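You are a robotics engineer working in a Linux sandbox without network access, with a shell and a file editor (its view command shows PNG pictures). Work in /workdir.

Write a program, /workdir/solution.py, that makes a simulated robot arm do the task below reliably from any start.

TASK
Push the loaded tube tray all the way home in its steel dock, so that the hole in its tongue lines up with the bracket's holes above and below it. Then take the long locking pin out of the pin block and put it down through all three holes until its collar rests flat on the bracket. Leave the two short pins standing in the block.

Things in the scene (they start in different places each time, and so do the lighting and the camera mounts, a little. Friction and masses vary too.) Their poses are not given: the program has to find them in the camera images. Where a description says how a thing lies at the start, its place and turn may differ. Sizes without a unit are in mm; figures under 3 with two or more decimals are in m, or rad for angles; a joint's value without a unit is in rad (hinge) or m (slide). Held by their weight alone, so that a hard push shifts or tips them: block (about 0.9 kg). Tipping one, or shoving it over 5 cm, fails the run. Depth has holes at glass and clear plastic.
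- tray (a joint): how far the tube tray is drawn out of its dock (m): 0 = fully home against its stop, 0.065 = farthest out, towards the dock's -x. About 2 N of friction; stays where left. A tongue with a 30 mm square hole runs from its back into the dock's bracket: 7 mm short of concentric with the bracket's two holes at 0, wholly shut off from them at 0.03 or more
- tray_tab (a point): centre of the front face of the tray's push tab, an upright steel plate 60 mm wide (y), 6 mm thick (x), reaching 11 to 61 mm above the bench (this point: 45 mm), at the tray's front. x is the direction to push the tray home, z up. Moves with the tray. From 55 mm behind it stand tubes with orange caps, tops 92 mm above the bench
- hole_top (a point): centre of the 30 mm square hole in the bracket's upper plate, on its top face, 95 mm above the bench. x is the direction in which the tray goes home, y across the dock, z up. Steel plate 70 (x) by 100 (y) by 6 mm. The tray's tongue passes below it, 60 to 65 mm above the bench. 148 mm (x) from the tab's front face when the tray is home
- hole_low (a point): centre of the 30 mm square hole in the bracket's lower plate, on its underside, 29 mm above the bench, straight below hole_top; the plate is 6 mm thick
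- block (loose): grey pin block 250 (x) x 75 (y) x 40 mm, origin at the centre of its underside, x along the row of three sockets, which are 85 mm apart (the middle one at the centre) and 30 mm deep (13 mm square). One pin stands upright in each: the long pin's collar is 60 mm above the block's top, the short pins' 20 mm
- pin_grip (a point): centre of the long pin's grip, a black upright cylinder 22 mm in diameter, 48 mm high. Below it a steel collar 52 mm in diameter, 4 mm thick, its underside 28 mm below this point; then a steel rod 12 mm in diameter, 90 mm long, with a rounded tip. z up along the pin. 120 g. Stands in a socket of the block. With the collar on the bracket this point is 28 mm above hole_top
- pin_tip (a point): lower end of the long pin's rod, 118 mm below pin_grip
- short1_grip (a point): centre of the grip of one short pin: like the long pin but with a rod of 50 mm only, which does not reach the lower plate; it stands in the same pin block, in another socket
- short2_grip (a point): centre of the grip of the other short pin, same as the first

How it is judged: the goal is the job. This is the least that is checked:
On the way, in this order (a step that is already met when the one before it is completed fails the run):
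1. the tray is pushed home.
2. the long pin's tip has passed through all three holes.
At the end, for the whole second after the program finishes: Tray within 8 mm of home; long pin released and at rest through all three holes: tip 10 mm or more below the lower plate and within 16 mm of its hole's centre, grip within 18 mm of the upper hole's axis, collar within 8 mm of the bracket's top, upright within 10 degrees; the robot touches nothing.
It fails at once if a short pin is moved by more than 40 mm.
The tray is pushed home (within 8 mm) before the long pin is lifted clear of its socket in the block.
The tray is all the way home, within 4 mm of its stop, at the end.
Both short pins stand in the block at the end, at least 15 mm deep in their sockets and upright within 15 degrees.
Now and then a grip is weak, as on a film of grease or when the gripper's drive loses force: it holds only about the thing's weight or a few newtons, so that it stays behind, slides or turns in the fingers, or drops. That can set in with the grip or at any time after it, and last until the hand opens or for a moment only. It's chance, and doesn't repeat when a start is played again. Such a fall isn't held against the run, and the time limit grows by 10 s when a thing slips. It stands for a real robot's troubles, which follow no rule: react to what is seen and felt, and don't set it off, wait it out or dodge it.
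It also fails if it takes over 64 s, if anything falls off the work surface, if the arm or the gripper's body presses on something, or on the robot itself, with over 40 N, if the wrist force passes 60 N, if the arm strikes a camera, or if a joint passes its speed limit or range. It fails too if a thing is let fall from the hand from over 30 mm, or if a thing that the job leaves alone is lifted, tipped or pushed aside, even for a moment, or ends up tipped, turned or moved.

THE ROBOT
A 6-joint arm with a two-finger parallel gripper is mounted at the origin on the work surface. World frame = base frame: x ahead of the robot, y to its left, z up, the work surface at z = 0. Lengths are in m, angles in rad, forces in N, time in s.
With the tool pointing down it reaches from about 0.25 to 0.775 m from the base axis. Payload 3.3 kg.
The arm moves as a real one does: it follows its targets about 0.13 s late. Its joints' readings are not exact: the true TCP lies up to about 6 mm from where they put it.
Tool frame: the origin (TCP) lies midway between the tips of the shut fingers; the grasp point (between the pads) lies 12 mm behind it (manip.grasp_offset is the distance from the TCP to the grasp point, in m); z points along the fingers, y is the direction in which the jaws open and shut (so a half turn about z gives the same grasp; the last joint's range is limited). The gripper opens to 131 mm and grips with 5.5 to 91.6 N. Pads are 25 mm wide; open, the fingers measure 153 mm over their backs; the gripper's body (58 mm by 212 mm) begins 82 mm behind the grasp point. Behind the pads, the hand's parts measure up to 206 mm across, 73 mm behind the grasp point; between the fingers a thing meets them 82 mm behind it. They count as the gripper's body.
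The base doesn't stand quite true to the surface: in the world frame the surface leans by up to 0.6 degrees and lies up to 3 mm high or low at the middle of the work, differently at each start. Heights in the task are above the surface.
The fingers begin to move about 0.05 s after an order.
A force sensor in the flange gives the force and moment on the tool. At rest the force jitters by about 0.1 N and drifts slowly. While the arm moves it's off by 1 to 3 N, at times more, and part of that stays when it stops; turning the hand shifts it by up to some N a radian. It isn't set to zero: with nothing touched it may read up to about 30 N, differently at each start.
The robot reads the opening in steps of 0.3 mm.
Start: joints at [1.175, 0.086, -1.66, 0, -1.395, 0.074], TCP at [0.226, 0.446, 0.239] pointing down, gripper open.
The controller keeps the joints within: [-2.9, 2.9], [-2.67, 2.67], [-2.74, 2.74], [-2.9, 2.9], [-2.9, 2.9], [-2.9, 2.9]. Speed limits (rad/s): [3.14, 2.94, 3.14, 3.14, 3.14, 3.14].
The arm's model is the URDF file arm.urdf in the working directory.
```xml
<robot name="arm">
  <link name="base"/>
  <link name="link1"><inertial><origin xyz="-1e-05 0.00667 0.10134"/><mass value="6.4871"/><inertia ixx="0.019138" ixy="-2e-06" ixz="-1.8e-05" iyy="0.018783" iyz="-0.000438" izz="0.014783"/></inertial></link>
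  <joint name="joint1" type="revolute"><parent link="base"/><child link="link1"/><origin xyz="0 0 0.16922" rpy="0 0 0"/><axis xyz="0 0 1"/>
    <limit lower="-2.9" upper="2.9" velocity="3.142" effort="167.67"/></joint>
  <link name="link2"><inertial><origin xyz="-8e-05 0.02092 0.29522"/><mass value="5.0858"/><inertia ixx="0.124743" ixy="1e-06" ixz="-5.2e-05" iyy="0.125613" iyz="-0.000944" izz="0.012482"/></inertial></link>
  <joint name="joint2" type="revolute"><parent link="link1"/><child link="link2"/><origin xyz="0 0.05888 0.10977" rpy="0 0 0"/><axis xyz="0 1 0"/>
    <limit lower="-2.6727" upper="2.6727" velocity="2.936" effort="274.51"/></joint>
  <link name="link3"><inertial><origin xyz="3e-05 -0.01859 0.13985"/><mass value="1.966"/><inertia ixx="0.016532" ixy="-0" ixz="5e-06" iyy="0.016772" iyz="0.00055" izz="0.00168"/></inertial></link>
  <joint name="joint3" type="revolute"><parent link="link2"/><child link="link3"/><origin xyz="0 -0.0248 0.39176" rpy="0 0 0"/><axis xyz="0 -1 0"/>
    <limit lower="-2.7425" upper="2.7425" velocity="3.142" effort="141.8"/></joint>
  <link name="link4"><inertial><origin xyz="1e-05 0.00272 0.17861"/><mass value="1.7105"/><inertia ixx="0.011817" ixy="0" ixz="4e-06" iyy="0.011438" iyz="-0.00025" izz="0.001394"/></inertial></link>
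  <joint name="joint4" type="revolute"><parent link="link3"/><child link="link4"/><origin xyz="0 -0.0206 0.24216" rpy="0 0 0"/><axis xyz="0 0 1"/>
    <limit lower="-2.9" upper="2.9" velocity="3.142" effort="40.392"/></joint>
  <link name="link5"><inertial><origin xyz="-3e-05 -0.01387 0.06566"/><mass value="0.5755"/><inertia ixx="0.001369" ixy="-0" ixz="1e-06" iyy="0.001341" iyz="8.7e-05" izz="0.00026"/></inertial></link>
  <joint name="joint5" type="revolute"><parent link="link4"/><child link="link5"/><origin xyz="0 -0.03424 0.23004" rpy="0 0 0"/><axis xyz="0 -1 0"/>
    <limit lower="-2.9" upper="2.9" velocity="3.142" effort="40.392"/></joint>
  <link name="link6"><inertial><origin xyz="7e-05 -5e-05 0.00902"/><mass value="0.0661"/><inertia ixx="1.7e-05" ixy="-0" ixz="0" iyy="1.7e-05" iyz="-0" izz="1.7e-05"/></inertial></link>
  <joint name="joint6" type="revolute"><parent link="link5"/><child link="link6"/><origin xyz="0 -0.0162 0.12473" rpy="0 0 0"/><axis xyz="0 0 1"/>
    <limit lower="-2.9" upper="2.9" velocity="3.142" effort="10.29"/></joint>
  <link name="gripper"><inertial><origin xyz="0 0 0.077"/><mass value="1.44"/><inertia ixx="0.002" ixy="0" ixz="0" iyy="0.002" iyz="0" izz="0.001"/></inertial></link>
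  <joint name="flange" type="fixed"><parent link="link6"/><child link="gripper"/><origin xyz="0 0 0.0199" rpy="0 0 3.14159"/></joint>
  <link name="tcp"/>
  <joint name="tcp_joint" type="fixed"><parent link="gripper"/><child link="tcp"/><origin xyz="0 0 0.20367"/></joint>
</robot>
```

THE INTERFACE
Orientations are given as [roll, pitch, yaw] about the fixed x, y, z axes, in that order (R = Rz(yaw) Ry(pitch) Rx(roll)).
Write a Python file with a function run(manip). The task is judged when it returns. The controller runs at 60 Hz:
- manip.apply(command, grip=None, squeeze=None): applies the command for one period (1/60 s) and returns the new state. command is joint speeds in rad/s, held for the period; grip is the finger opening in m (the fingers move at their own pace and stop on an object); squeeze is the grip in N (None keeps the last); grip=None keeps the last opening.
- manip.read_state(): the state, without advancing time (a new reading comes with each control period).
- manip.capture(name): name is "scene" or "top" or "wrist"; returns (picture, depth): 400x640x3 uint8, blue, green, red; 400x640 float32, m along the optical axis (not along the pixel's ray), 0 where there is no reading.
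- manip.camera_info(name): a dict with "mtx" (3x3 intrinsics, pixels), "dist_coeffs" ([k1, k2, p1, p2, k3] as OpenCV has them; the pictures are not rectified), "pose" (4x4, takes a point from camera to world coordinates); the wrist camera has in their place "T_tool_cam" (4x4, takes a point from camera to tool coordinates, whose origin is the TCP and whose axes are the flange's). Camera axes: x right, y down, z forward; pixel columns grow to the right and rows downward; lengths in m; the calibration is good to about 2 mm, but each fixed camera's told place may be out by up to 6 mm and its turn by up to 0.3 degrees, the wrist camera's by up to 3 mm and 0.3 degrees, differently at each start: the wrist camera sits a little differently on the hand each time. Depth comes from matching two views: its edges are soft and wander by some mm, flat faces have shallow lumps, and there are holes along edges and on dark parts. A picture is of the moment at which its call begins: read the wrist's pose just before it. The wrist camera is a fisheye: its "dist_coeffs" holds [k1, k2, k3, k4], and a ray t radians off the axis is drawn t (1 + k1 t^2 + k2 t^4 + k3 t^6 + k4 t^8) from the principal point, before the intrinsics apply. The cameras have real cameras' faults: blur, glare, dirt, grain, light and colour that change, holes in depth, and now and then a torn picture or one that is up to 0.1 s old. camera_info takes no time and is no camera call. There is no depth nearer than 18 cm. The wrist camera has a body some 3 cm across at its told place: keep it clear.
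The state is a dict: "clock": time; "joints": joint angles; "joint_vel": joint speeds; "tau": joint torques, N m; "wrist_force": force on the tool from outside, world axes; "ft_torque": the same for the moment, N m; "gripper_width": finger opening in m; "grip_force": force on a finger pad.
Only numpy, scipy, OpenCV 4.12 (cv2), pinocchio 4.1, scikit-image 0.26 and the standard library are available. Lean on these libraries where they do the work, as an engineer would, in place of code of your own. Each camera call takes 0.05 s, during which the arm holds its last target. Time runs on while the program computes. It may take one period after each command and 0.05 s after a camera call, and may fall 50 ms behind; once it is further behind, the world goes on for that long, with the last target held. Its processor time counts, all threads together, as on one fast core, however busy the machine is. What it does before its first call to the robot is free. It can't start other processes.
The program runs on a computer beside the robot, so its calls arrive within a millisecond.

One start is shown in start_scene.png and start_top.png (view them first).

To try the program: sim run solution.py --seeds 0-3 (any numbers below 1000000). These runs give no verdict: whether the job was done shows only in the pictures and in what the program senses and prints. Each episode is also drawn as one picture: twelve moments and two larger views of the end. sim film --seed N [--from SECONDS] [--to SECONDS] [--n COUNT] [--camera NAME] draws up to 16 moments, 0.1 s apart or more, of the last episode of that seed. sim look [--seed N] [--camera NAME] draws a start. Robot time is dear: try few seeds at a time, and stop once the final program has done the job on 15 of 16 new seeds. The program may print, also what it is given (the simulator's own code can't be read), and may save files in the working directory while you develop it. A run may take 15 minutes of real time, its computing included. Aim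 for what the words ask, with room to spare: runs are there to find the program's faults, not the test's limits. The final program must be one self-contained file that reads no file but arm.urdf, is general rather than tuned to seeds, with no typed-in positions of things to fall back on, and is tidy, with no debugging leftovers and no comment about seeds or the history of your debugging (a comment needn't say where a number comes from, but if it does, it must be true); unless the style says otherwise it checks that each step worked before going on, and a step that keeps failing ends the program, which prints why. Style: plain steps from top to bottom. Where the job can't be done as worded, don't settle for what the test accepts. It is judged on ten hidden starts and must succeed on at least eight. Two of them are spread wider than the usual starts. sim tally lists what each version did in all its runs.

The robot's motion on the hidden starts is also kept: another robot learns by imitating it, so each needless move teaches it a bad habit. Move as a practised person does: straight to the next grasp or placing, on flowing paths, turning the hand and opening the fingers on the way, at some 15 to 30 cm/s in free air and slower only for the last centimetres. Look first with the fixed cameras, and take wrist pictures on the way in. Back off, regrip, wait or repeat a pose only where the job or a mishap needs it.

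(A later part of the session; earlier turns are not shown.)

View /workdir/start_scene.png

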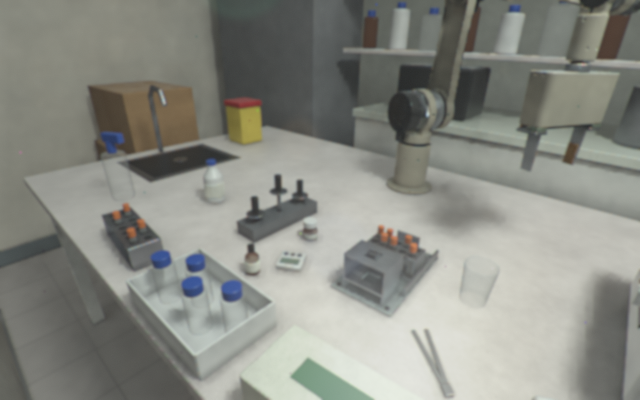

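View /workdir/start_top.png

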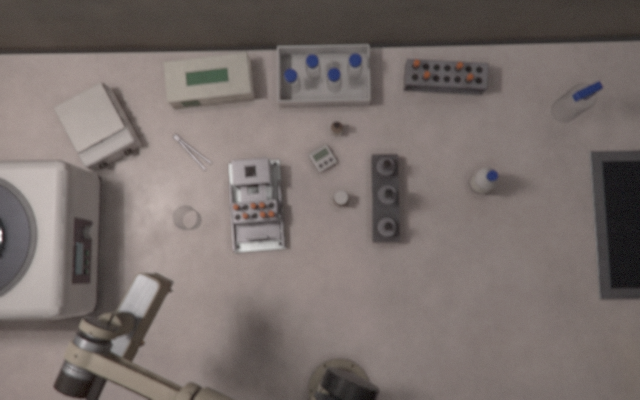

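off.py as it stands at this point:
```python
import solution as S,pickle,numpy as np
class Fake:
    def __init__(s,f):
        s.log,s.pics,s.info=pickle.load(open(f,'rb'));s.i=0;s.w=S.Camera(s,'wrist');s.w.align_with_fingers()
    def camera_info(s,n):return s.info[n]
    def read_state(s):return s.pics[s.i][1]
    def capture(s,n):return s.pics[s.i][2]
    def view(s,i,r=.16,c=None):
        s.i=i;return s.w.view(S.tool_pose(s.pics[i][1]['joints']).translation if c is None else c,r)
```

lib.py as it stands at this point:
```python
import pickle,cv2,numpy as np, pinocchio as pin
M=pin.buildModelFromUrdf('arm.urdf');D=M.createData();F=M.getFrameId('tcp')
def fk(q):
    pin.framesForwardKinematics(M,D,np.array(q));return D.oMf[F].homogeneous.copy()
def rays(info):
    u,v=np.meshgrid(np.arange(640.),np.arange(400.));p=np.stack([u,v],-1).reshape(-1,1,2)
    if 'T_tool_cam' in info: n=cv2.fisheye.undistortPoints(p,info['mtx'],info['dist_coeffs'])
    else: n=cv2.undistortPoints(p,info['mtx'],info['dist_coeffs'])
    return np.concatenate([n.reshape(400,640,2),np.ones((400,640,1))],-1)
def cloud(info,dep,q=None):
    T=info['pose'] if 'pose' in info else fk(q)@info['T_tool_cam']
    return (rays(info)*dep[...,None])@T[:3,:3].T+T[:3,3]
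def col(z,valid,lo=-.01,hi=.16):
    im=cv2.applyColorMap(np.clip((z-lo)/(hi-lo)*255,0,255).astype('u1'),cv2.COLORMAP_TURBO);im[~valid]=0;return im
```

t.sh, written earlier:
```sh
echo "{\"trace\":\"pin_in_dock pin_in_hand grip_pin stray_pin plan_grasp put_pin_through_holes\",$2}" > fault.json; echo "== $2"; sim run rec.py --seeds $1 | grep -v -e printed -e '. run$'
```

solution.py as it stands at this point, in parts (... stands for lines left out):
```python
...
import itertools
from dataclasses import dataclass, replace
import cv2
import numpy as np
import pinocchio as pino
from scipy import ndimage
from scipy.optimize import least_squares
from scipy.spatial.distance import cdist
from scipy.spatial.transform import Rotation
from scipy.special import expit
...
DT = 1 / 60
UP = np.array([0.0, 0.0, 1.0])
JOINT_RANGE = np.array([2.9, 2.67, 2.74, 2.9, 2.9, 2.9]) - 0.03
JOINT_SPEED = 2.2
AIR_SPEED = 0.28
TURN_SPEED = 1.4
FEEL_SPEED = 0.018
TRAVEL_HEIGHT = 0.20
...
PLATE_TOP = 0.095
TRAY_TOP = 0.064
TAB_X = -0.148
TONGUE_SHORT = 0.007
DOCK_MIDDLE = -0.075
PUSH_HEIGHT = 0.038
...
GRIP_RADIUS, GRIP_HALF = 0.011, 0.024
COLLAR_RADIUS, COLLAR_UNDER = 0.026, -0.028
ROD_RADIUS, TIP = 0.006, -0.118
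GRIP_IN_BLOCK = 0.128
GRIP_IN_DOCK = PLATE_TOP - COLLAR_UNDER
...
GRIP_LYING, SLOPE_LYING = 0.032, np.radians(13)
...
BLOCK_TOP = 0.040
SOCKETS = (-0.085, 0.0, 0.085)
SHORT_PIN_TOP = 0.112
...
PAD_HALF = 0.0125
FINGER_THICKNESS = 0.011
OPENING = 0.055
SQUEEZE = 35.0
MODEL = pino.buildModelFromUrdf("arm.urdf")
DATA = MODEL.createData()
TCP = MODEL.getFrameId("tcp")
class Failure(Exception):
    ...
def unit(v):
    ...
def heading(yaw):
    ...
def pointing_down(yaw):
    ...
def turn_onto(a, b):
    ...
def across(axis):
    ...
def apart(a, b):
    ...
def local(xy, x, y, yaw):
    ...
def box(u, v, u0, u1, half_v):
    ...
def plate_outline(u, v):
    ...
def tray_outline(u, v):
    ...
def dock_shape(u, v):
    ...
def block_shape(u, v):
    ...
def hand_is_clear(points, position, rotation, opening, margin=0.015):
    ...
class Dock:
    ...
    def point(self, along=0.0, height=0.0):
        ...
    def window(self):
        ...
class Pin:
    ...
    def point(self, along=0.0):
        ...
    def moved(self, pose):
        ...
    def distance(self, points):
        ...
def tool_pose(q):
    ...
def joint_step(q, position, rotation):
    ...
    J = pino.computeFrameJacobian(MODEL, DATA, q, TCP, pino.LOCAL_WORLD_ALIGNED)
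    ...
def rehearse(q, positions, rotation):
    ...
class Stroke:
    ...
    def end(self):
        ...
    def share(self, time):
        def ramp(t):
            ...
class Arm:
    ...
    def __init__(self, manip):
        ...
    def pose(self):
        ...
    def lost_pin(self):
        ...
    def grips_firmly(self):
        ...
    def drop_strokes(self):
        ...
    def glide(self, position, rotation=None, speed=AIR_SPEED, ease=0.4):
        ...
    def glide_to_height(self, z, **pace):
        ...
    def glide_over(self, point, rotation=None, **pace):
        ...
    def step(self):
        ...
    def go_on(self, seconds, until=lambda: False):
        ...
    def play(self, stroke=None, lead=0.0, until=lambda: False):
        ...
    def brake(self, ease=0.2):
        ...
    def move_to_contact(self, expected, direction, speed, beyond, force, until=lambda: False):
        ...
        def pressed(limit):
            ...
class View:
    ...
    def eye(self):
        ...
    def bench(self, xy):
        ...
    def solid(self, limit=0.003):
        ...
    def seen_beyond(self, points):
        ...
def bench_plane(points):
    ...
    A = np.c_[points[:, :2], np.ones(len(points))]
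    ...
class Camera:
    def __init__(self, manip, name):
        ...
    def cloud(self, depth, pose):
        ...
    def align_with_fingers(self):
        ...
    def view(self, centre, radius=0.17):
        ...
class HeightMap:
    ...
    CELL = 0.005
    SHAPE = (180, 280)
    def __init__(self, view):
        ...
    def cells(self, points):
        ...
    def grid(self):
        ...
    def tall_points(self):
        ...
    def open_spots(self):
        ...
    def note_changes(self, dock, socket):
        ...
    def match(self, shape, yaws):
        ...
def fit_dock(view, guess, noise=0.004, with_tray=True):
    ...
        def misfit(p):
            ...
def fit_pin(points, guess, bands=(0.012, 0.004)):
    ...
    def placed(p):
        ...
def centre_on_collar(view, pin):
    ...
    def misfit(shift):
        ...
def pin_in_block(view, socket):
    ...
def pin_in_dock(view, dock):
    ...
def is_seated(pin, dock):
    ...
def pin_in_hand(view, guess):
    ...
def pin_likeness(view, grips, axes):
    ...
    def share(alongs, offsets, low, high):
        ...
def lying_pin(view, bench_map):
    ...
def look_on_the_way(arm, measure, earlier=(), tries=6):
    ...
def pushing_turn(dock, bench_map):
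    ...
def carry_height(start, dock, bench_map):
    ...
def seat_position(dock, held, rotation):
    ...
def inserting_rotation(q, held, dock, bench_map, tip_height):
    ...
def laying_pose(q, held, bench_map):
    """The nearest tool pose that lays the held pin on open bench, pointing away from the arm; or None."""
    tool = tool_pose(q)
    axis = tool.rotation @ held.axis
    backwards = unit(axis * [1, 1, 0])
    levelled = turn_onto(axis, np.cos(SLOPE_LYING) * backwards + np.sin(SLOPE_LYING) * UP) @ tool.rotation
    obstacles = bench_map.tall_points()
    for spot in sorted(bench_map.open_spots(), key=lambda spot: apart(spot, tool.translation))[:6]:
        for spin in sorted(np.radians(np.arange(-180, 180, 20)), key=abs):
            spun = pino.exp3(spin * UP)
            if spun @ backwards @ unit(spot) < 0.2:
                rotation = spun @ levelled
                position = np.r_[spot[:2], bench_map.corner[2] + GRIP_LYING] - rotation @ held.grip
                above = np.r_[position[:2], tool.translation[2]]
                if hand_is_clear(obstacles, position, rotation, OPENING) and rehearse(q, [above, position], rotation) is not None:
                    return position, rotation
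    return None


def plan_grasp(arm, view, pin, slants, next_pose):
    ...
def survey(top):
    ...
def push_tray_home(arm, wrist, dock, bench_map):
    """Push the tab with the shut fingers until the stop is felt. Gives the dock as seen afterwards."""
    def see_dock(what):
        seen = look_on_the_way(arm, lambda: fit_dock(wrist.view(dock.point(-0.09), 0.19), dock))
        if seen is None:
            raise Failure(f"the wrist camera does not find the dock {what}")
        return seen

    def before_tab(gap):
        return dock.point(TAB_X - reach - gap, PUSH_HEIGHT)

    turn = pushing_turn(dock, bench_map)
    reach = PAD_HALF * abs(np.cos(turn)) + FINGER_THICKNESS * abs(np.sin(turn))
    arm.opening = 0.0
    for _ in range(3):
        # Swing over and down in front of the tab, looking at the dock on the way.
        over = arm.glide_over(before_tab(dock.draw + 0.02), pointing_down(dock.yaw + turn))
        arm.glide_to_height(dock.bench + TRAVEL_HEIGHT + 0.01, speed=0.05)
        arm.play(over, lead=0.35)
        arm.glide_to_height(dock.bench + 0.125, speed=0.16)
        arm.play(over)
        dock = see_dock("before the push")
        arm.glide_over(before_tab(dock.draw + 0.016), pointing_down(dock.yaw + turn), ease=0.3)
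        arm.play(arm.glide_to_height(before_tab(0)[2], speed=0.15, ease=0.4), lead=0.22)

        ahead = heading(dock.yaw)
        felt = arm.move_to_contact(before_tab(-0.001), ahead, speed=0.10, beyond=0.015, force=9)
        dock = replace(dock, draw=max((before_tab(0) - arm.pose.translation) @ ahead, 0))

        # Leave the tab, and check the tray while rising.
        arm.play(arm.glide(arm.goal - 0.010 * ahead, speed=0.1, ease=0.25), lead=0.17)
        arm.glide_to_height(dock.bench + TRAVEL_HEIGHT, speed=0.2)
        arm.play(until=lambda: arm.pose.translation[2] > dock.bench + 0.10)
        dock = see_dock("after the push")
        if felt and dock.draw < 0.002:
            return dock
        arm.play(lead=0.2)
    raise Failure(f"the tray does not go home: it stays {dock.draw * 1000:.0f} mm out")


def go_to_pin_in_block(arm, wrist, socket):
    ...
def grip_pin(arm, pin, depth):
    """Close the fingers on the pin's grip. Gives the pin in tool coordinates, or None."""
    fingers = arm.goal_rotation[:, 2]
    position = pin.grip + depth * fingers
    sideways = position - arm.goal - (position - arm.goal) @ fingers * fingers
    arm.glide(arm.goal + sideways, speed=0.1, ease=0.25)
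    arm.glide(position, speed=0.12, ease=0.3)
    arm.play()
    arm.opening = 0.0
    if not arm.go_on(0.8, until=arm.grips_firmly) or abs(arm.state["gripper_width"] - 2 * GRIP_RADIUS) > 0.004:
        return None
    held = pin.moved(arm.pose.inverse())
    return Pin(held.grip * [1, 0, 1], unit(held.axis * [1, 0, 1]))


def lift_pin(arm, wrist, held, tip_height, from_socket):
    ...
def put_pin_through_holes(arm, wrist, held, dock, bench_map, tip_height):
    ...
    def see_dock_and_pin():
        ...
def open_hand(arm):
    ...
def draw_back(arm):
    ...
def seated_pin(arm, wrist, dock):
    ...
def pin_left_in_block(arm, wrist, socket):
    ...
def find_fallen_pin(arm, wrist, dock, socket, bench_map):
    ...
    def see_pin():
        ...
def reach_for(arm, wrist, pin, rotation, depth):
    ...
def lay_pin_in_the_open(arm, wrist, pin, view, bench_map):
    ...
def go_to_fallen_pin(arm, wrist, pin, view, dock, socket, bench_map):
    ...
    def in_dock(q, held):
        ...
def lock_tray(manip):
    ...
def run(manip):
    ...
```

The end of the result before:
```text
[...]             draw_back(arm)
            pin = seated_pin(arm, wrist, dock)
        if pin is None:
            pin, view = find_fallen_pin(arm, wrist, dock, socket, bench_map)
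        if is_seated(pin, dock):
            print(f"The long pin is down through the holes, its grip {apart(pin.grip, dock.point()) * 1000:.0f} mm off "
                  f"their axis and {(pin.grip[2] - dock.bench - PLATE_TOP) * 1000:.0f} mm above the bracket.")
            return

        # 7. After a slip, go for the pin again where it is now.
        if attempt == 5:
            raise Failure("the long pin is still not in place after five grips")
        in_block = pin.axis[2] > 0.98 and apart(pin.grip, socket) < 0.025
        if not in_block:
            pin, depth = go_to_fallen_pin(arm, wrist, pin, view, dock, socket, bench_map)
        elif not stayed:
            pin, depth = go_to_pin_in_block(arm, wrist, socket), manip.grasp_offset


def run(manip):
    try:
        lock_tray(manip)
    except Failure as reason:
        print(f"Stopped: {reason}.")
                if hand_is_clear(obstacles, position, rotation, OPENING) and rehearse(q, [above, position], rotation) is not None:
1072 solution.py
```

```bash
cd /workdir; python - <<'E'
s=open('solution.py').read()
s=s.replace('''                if hand_is_clear(obstacles, position, rotation, OPENING) and rehearse(q, [above, position], rotation) is not None:
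''','''                clear = hand_is_clear(obstacles, position, rotation, OPENING)
                if clear and rehearse(q, [above, position], rotation) is not None:
''').replace("arm.go_on(0.8, until=arm.grips_firmly)","arm.go_on(0.5, until=arm.grips_firmly)")
s=s.replace('''    def see_dock(what):''','''    def see_dock(when):''').replace("the dock {what}","the dock {when}")
open('solution.py','w').write(s)
E
sim run solution.py --seeds 100-107 | grep -v printed
```

```text
seed 100: ran (13.88 s, 0.12 s of it while the program computed)
  peaks (forces smoothed over 0.04 s; joint_speed as a share of its limit): {'wrist_N': 14.72, 'joint_speed': 0.25}
    The tray is home: it is seen -0.8 mm from its stop.
    The long pin is down through the holes, its grip 5 mm off their axis and 29 mm above the bracket.
seed 101: ran (14.99 s, 0.12 s of it while the program computed)
  peaks (forces smoothed over 0.04 s; joint_speed as a share of its limit): {'wrist_N': 17.0, 'joint_speed': 0.24}
    The tray is home: it is seen -1.2 mm from its stop.
    The long pin is down through the holes, its grip 2 mm off their axis and 29 mm above the bracket.
seed 102: ran (14.83 s, 0.12 s of it while the program computed)
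  peaks (forces smoothed over 0.04 s; joint_speed as a share of its limit): {'wrist_N': 16.53, 'joint_speed': 0.27}
    The tray is home: it is seen -1.2 mm from its stop.
    The long pin is down through the holes, its grip 3 mm off their axis and 29 mm above the bracket.
seed 103: ran (15.53 s, 0.13 s of it while the program computed)
  peaks (forces smoothed over 0.04 s; joint_speed as a share of its limit): {'wrist_N': 14.99, 'joint_speed': 0.26}
    The tray is home: it is seen -0.9 mm from its stop.
    The long pin is down through the holes, its grip 1 mm off their axis and 29 mm above the bracket.
seed 104: ran (14.53 s, 0.13 s of it while the program computed)
  peaks (forces smoothed over 0.04 s; joint_speed as a share of its limit): {'wrist_N': 17.0, 'joint_speed': 0.2}
    The tray is home: it is seen -0.7 mm from its stop.
    The long pin is down through the holes, its grip 2 mm off their axis and 29 mm above the bracket.
seed 105: ran (15.81 s, 0.12 s of it while the program computed)
  peaks (forces smoothed over 0.04 s; joint_speed as a share of its limit): {'wrist_N': 17.75, 'joint_speed': 0.19}
    The tray is home: it is seen -1.2 mm from its stop.
    The long pin is down through the holes, its grip 1 mm off their axis and 29 mm above the bracket.
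seed 106: ran (16.88 s, 0.12 s of it while the program computed)
  peaks (forces smoothed over 0.04 s; joint_speed as a share of its limit): {'wrist_N': 15.88, 'joint_speed': 0.26}
    The tray is home: it is seen -1.1 mm from its stop.
    The long pin is down through the holes, its grip 2 mm off their axis and 29 mm above the bracket.
seed 107: ran (15.26 s, 0.12 s of it while the program computed)
  peaks (forces smoothed over 0.04 s; joint_speed as a share of its limit): {'wrist_N': 17.03, 'joint_speed': 0.2}
    The tray is home: it is seen -1.3 mm from its stop.
    The long pin is down through the holes, its grip 2 mm off their axis and 29 mm above the bracket.
seed 100 drawn, picture: /workdir/pics/film_52_100.png
seed 101 drawn, picture: /workdir/pics/film_52_101.png
seed 102 drawn, picture: /workdir/pics/film_52_102.png
seed 103 drawn, picture: /workdir/pics/film_52_103.png
seed 104 drawn, picture: /workdir/pics/film_52_104.png
seed 105 drawn, picture: /workdir/pics/film_52_105.png
seed 106 drawn, picture: /workdir/pics/film_52_106.png
seed 107 drawn, picture: /workdir/pics/film_52_107.png
8 run
```

```bash
cd /workdir; sim run solution.py --seeds 108-115 | grep -v -e printed -e drawn; python - <<'E'
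import cv2,glob,numpy as np
ims=[]
for s in range(100,116):
    im=cv2.imread(sorted(glob.glob(f'pics/film_*_{s}.png'))[-1]);x=im[675:975,:600].copy();cv2.putText(x,str(s),(10,295),0,.7,(0,255,255),2);ims.append(x)
cv2.imwrite('a.png',np.vstack([np.hstack(ims[i:i+4]) for i in range(0,16,4)]))
ims=[]
for s in range(100,116):
    im=cv2.imread(sorted(glob.glob(f'pics/film_*_{s}.png'))[-1]);ims.append(cv2.resize(np.hstack([im[70:225,30:280],im[520:675,930:1180]]),None,fx=1.2,fy=1.2))
cv2.imwrite('b.png',np.vstack([np.hstack(ims[i:i+4]) for i in range(0,16,4)]))
E
sim tally solution.py | tail -8
```

View /workdir/a.png

View /workdir/b.png

```text
seed 108: ran (17.46 s, 0.12 s of it while the program computed)
  peaks (forces smoothed over 0.04 s; joint_speed as a share of its limit): {'wrist_N': 17.79, 'joint_speed': 0.21}
    The tray is home: it is seen -1.6 mm from its stop.
    The grip is weak: standing the pin back in its socket.
    The pin is not held.
    The long pin is down through the holes, its grip 3 mm off their axis and 29 mm above the bracket.
seed 109: ran (18.17 s, 0.12 s of it while the program computed)
  peaks (forces smoothed over 0.04 s; joint_speed as a share of its limit): {'wrist_N': 16.06, 'joint_speed': 0.31}
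    The tray is home: it is seen -1.4 mm from its stop.
    The long pin is down through the holes, its grip 2 mm off their axis and 29 mm above the bracket.
seed 110: ran (16.64 s, 0.12 s of it while the program computed)
  peaks (forces smoothed over 0.04 s; joint_speed as a share of its limit): {'wrist_N': 16.85, 'joint_speed': 0.32}
    The tray is home: it is seen -1.6 mm from its stop.
    The long pin is down through the holes, its grip 2 mm off their axis and 29 mm above the bracket.
seed 111: ran (15.22 s, 0.12 s of it while the program computed)
  peaks (forces smoothed over 0.04 s; joint_speed as a share of its limit): {'wrist_N': 18.88, 'joint_speed': 0.21}
    The tray is home: it is seen -1.4 mm from its stop.
    The long pin is down through the holes, its grip 1 mm off their axis and 29 mm above the bracket.
seed 112: ran (14.42 s, 0.13 s of it while the program computed)
  peaks (forces smoothed over 0.04 s; joint_speed as a share of its limit): {'wrist_N': 15.21, 'joint_speed': 0.21}
    The tray is home: it is seen -1.1 mm from its stop.
    The long pin is down through the holes, its grip 2 mm off their axis and 29 mm above the bracket.
seed 113: ran (14.5 s, 0.12 s of it while the program computed)
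  peaks (forces smoothed over 0.04 s; joint_speed as a share of its limit): {'wrist_N': 18.25, 'joint_speed': 0.2}
    The tray is home: it is seen -1.2 mm from its stop.
    The long pin is down through the holes, its grip 2 mm off their axis and 29 mm above the bracket.
seed 114: ran (17.07 s, 0.13 s of it while the program computed)
  peaks (forces smoothed over 0.04 s; joint_speed as a share of its limit): {'wrist_N': 15.7, 'joint_speed': 0.28}
    The tray is home: it is seen -1.1 mm from its stop.
    The long pin is down through the holes, its grip 6 mm off their axis and 29 mm above the bracket.
seed 115: ran (18.58 s, 0.13 s of it while the program computed)
  peaks (forces smoothed over 0.04 s; joint_speed as a share of its limit): {'wrist_N': 16.1, 'joint_speed': 0.24}
    The tray is home: it is seen -1.0 mm from its stop.
    The grip is weak: standing the pin back in its socket.
    The pin is not held.
    The long pin is down through the holes, its grip 6 mm off their axis and 28 mm above the bracket.
8 run
version 1, grab.py: 8 runs, on seeds 0-7; peak wrist force 0 N, highest fall 0 mm, largest shift of a thing to be left alone 0 mm
version 2, probe.py: 1 runs, on seeds 0; peak wrist force 1 N, highest fall 0 mm, largest shift of a thing to be left alone 0 mm
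version 3, rec.py: 14 runs, on seeds 0-11; peak wrist force 19 N, highest fall 0 mm, largest shift of a thing to be left alone 3 mm
version 4, rec.py: 5 runs, on seeds 12-16; peak wrist force 19 N, highest fall 113 mm, largest shift of a thing to be left alone 14 mm
version 5, rec.py: 13 runs, on seeds 17-28; peak wrist force 24 N, highest fall 234 mm, largest shift of a thing to be left alone 160 mm
version 6, rec.py: 3 runs, on seeds 20,25,28; peak wrist force 18 N, highest fall 104 mm, largest shift of a thing to be left alone 52 mm
version 7, solution.py as it stands: 16 runs, on seeds 100-115; peak wrist force 19 N, highest fall 0 mm, largest shift of a thing to be left alone 4 mm
```

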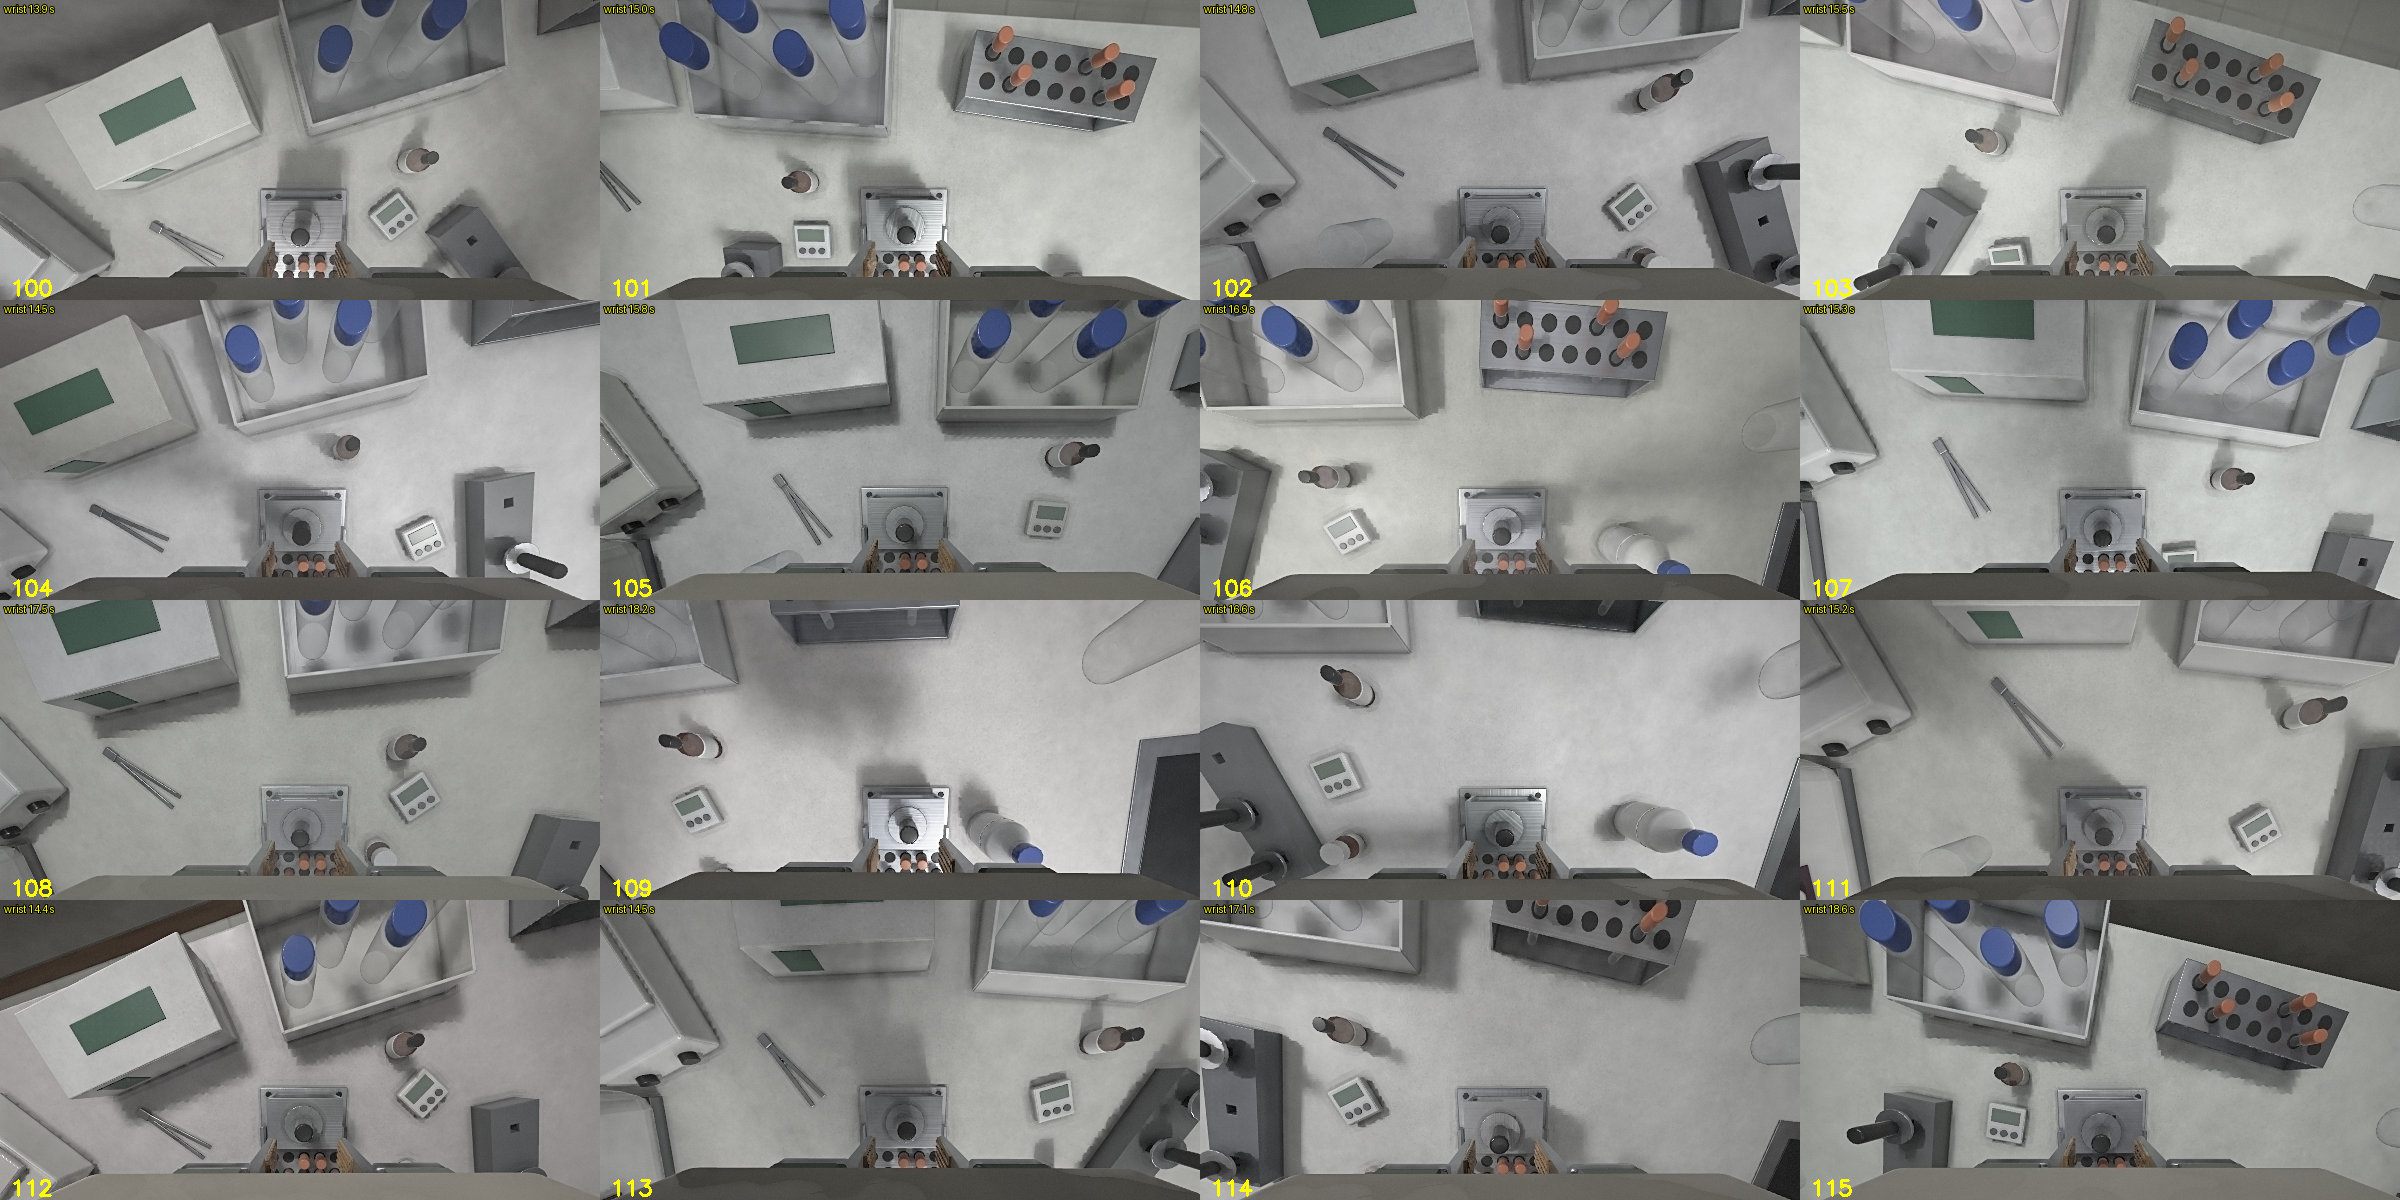

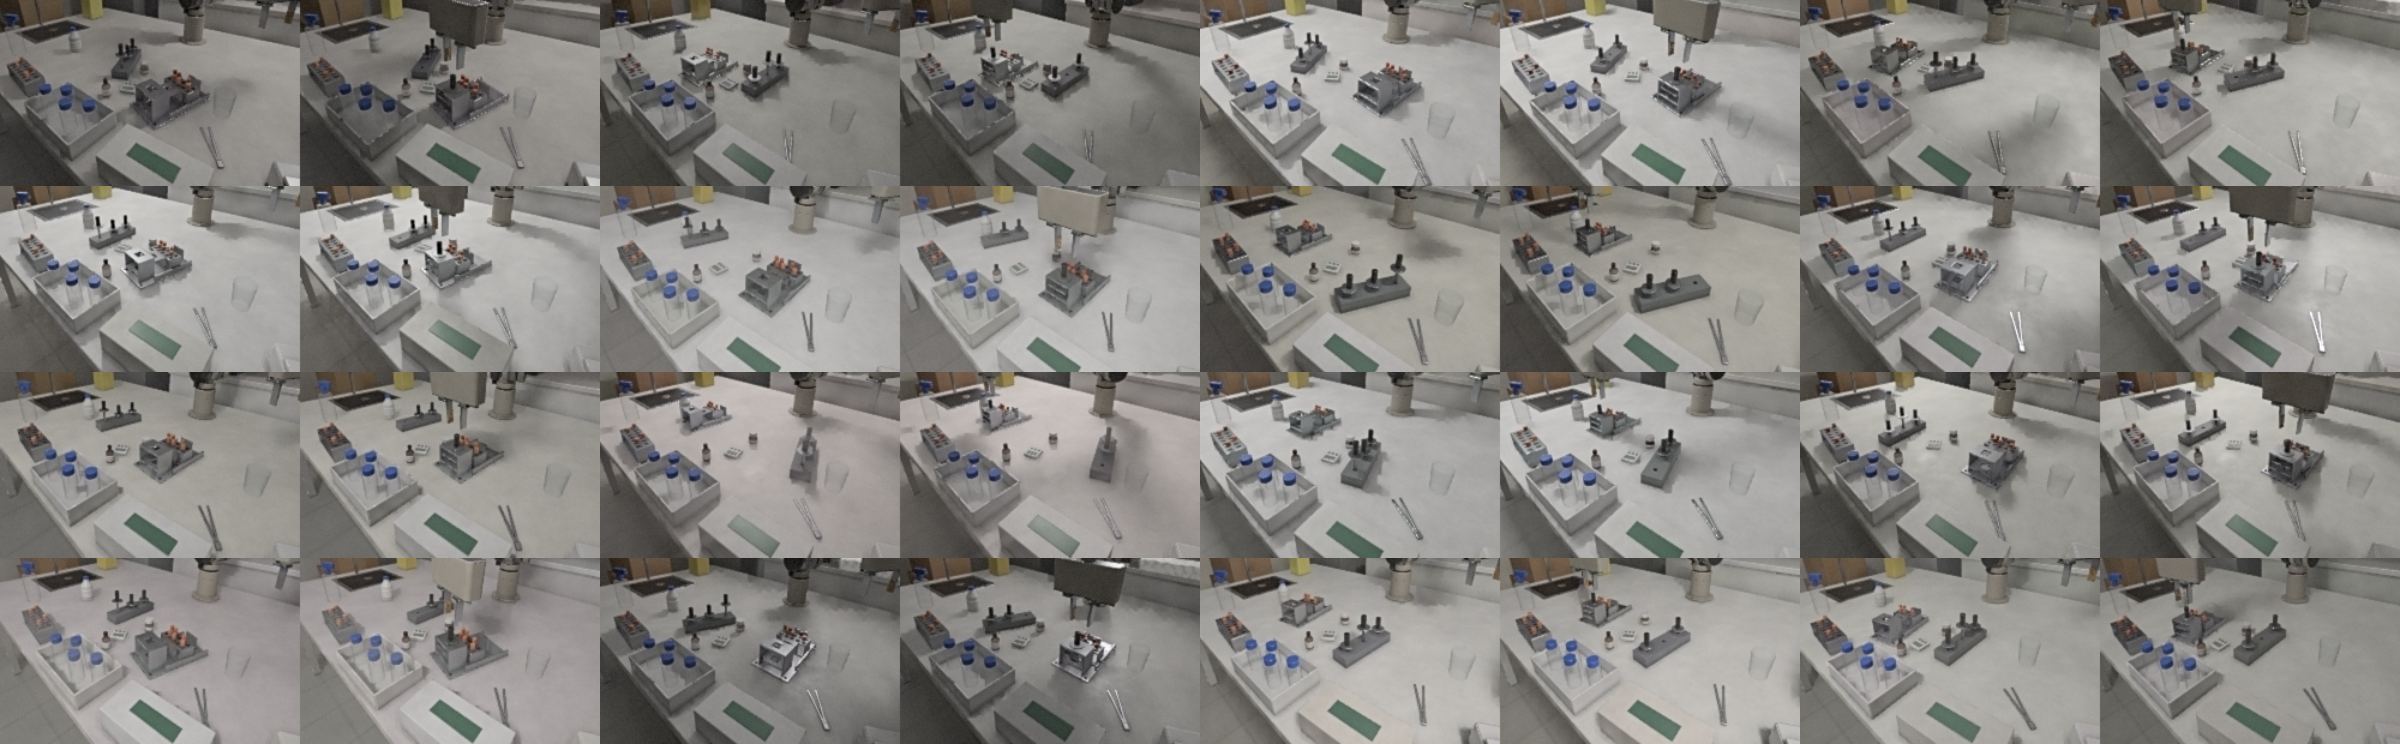

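```bash
cd /workdir; sim tally | head -30; cat > v14.py <<'E'
from off import *
import glob
from lib import fk
for f in sorted(glob.glob('data/r13*.pkl'))+['data/r14391509.pkl','data/r14396207.pkl','data/r14746796.pkl','data/r15041629.pkl']:
    log=pickle.load(open(f,'rb'))[0]
    i=[k for k,(c,g,s) in enumerate(log) if s['grip_force']>20 and s['gripper_width']>.018][0]
    S_=[s for c,g,s in log[i-12:i+50]];T=np.array([s['ft_torque'] for s in S_]);F=np.array([s['wrist_force'] for s in S_]);P=np.array([fk(s['joints'])[:3,3] for s in S_])
    k=P[:,2]<P[12,2]+.028;lat=np.linalg.norm(T[:,:2]-T[:6,:2].mean(0),axis=1)/.31
    print(f,'lat at grasp %.1f N, max %.1f N, pull %.1f N, wobble %.1f mm'%(lat[16],lat[k].max(),(F[:6,2].mean()-F[k,2]).max(),1e3*np.linalg.norm(P[k][12:,:2]-P[12,:2],axis=1).max()))
E
python v14.py
```

```text
version 1, grab.py: 8 runs, on seeds 0-7; peak wrist force 0 N, highest fall 0 mm, largest shift of a thing to be left alone 0 mm
version 2, probe.py: 1 runs, on seeds 0; peak wrist force 1 N, highest fall 0 mm, largest shift of a thing to be left alone 0 mm
version 3, rec.py: 14 runs, on seeds 0-11; peak wrist force 19 N, highest fall 0 mm, largest shift of a thing to be left alone 3 mm
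version 4, rec.py: 5 runs, on seeds 12-16; peak wrist force 19 N, highest fall 113 mm, largest shift of a thing to be left alone 14 mm
version 5, rec.py: 13 runs, on seeds 17-28; peak wrist force 24 N, highest fall 234 mm, largest shift of a thing to be left alone 160 mm
version 6, rec.py: 3 runs, on seeds 20,25,28; peak wrist force 18 N, highest fall 104 mm, largest shift of a thing to be left alone 52 mm
version 7, solution.py as it stands: 16 runs, on seeds 100-115; peak wrist force 19 N, highest fall 0 mm, largest shift of a thing to be left alone 4 mm
data/r138079.pkl lat at grasp 0.4 N, max 3.1 N, pull 4.1 N, wobble 2.3 mm
data/r138091.pkl lat at grasp 0.1 N, max 1.9 N, pull 3.8 N, wobble 2.6 mm
data/r138849.pkl lat at grasp 0.2 N, max 2.5 N, pull 3.6 N, wobble 2.4 mm
data/r138861.pkl lat at grasp 0.4 N, max 2.5 N, pull 4.1 N, wobble 2.2 mm
data/r138873.pkl lat at grasp 0.2 N, max 1.8 N, pull 4.2 N, wobble 2.1 mm
data/r139018.pkl lat at grasp 0.1 N, max 1.9 N, pull 5.0 N, wobble 2.2 mm
data/r139040.pkl lat at grasp 0.4 N, max 2.7 N, pull 3.1 N, wobble 2.5 mm
data/r139041.pkl lat at grasp 0.2 N, max 2.0 N, pull 4.3 N, wobble 1.9 mm
data/r139056.pkl lat at grasp 0.4 N, max 2.3 N, pull 4.3 N, wobble 1.9 mm
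data/r139164.pkl lat at grasp 0.5 N, max 1.8 N, pull 3.8 N, wobble 2.0 mm
data/r139190.pkl lat at grasp 0.3 N, max 1.9 N, pull 3.4 N, wobble 2.5 mm
data/r14391509.pkl lat at grasp 0.1 N, max 1.9 N, pull 3.3 N, wobble 2.1 mm
data/r14396207.pkl lat at grasp 0.3 N, max 2.0 N, pull 3.9 N, wobble 2.3 mm
data/r14746796.pkl lat at grasp 0.3 N, max 3.2 N, pull 4.3 N, wobble 1.6 mm
data/r15041629.pkl lat at grasp 0.1 N, max 1.6 N, pull 3.9 N, wobble 2.4 mm
```

```bash
cd /workdir; mkdir -p dev; mv v*.py lib.py off.py rec.py tr.py wp.py sp.py t.sh grab.py probe.py fault.json a.png b.png c.png data dev/; rm -rf __pycache__; grep -n -i -e seed -e debug -e 'open(' solution.py; grep -n 'print(' solution.py; ls; sim tally solution.py | tail -1
```

```text
982:def lay_pin_in_the_open(arm, wrist, pin, view, bench_map):
1010:        lay_pin_in_the_open(arm, wrist, pin, view, bench_map)
862:        print("The grip is weak: standing the pin back in its socket.")
910:        print("The pin has met an edge: lifting it a little to aim again.")
1009:        print("The pin lies awkwardly: laying it on open bench first.")
1024:    print(f"The tray is home: it is seen {dock.draw * 1000:+.1f} mm from its stop.")
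1042:            print("The pin is not held.")
1055:            print(f"The long pin is down through the holes, its grip {apart(pin.grip, dock.point()) * 1000:.0f} mm off "
1073:        print(f"Stopped: {reason}.")
arm.urdf
dev
pics
solution.py
start_scene.png
start_top.png
version 7, solution.py as it stands: 16 runs, on seeds 100-115; peak wrist force 19 N, highest fall 0 mm, largest shift of a thing to be left alone 4 mm
```

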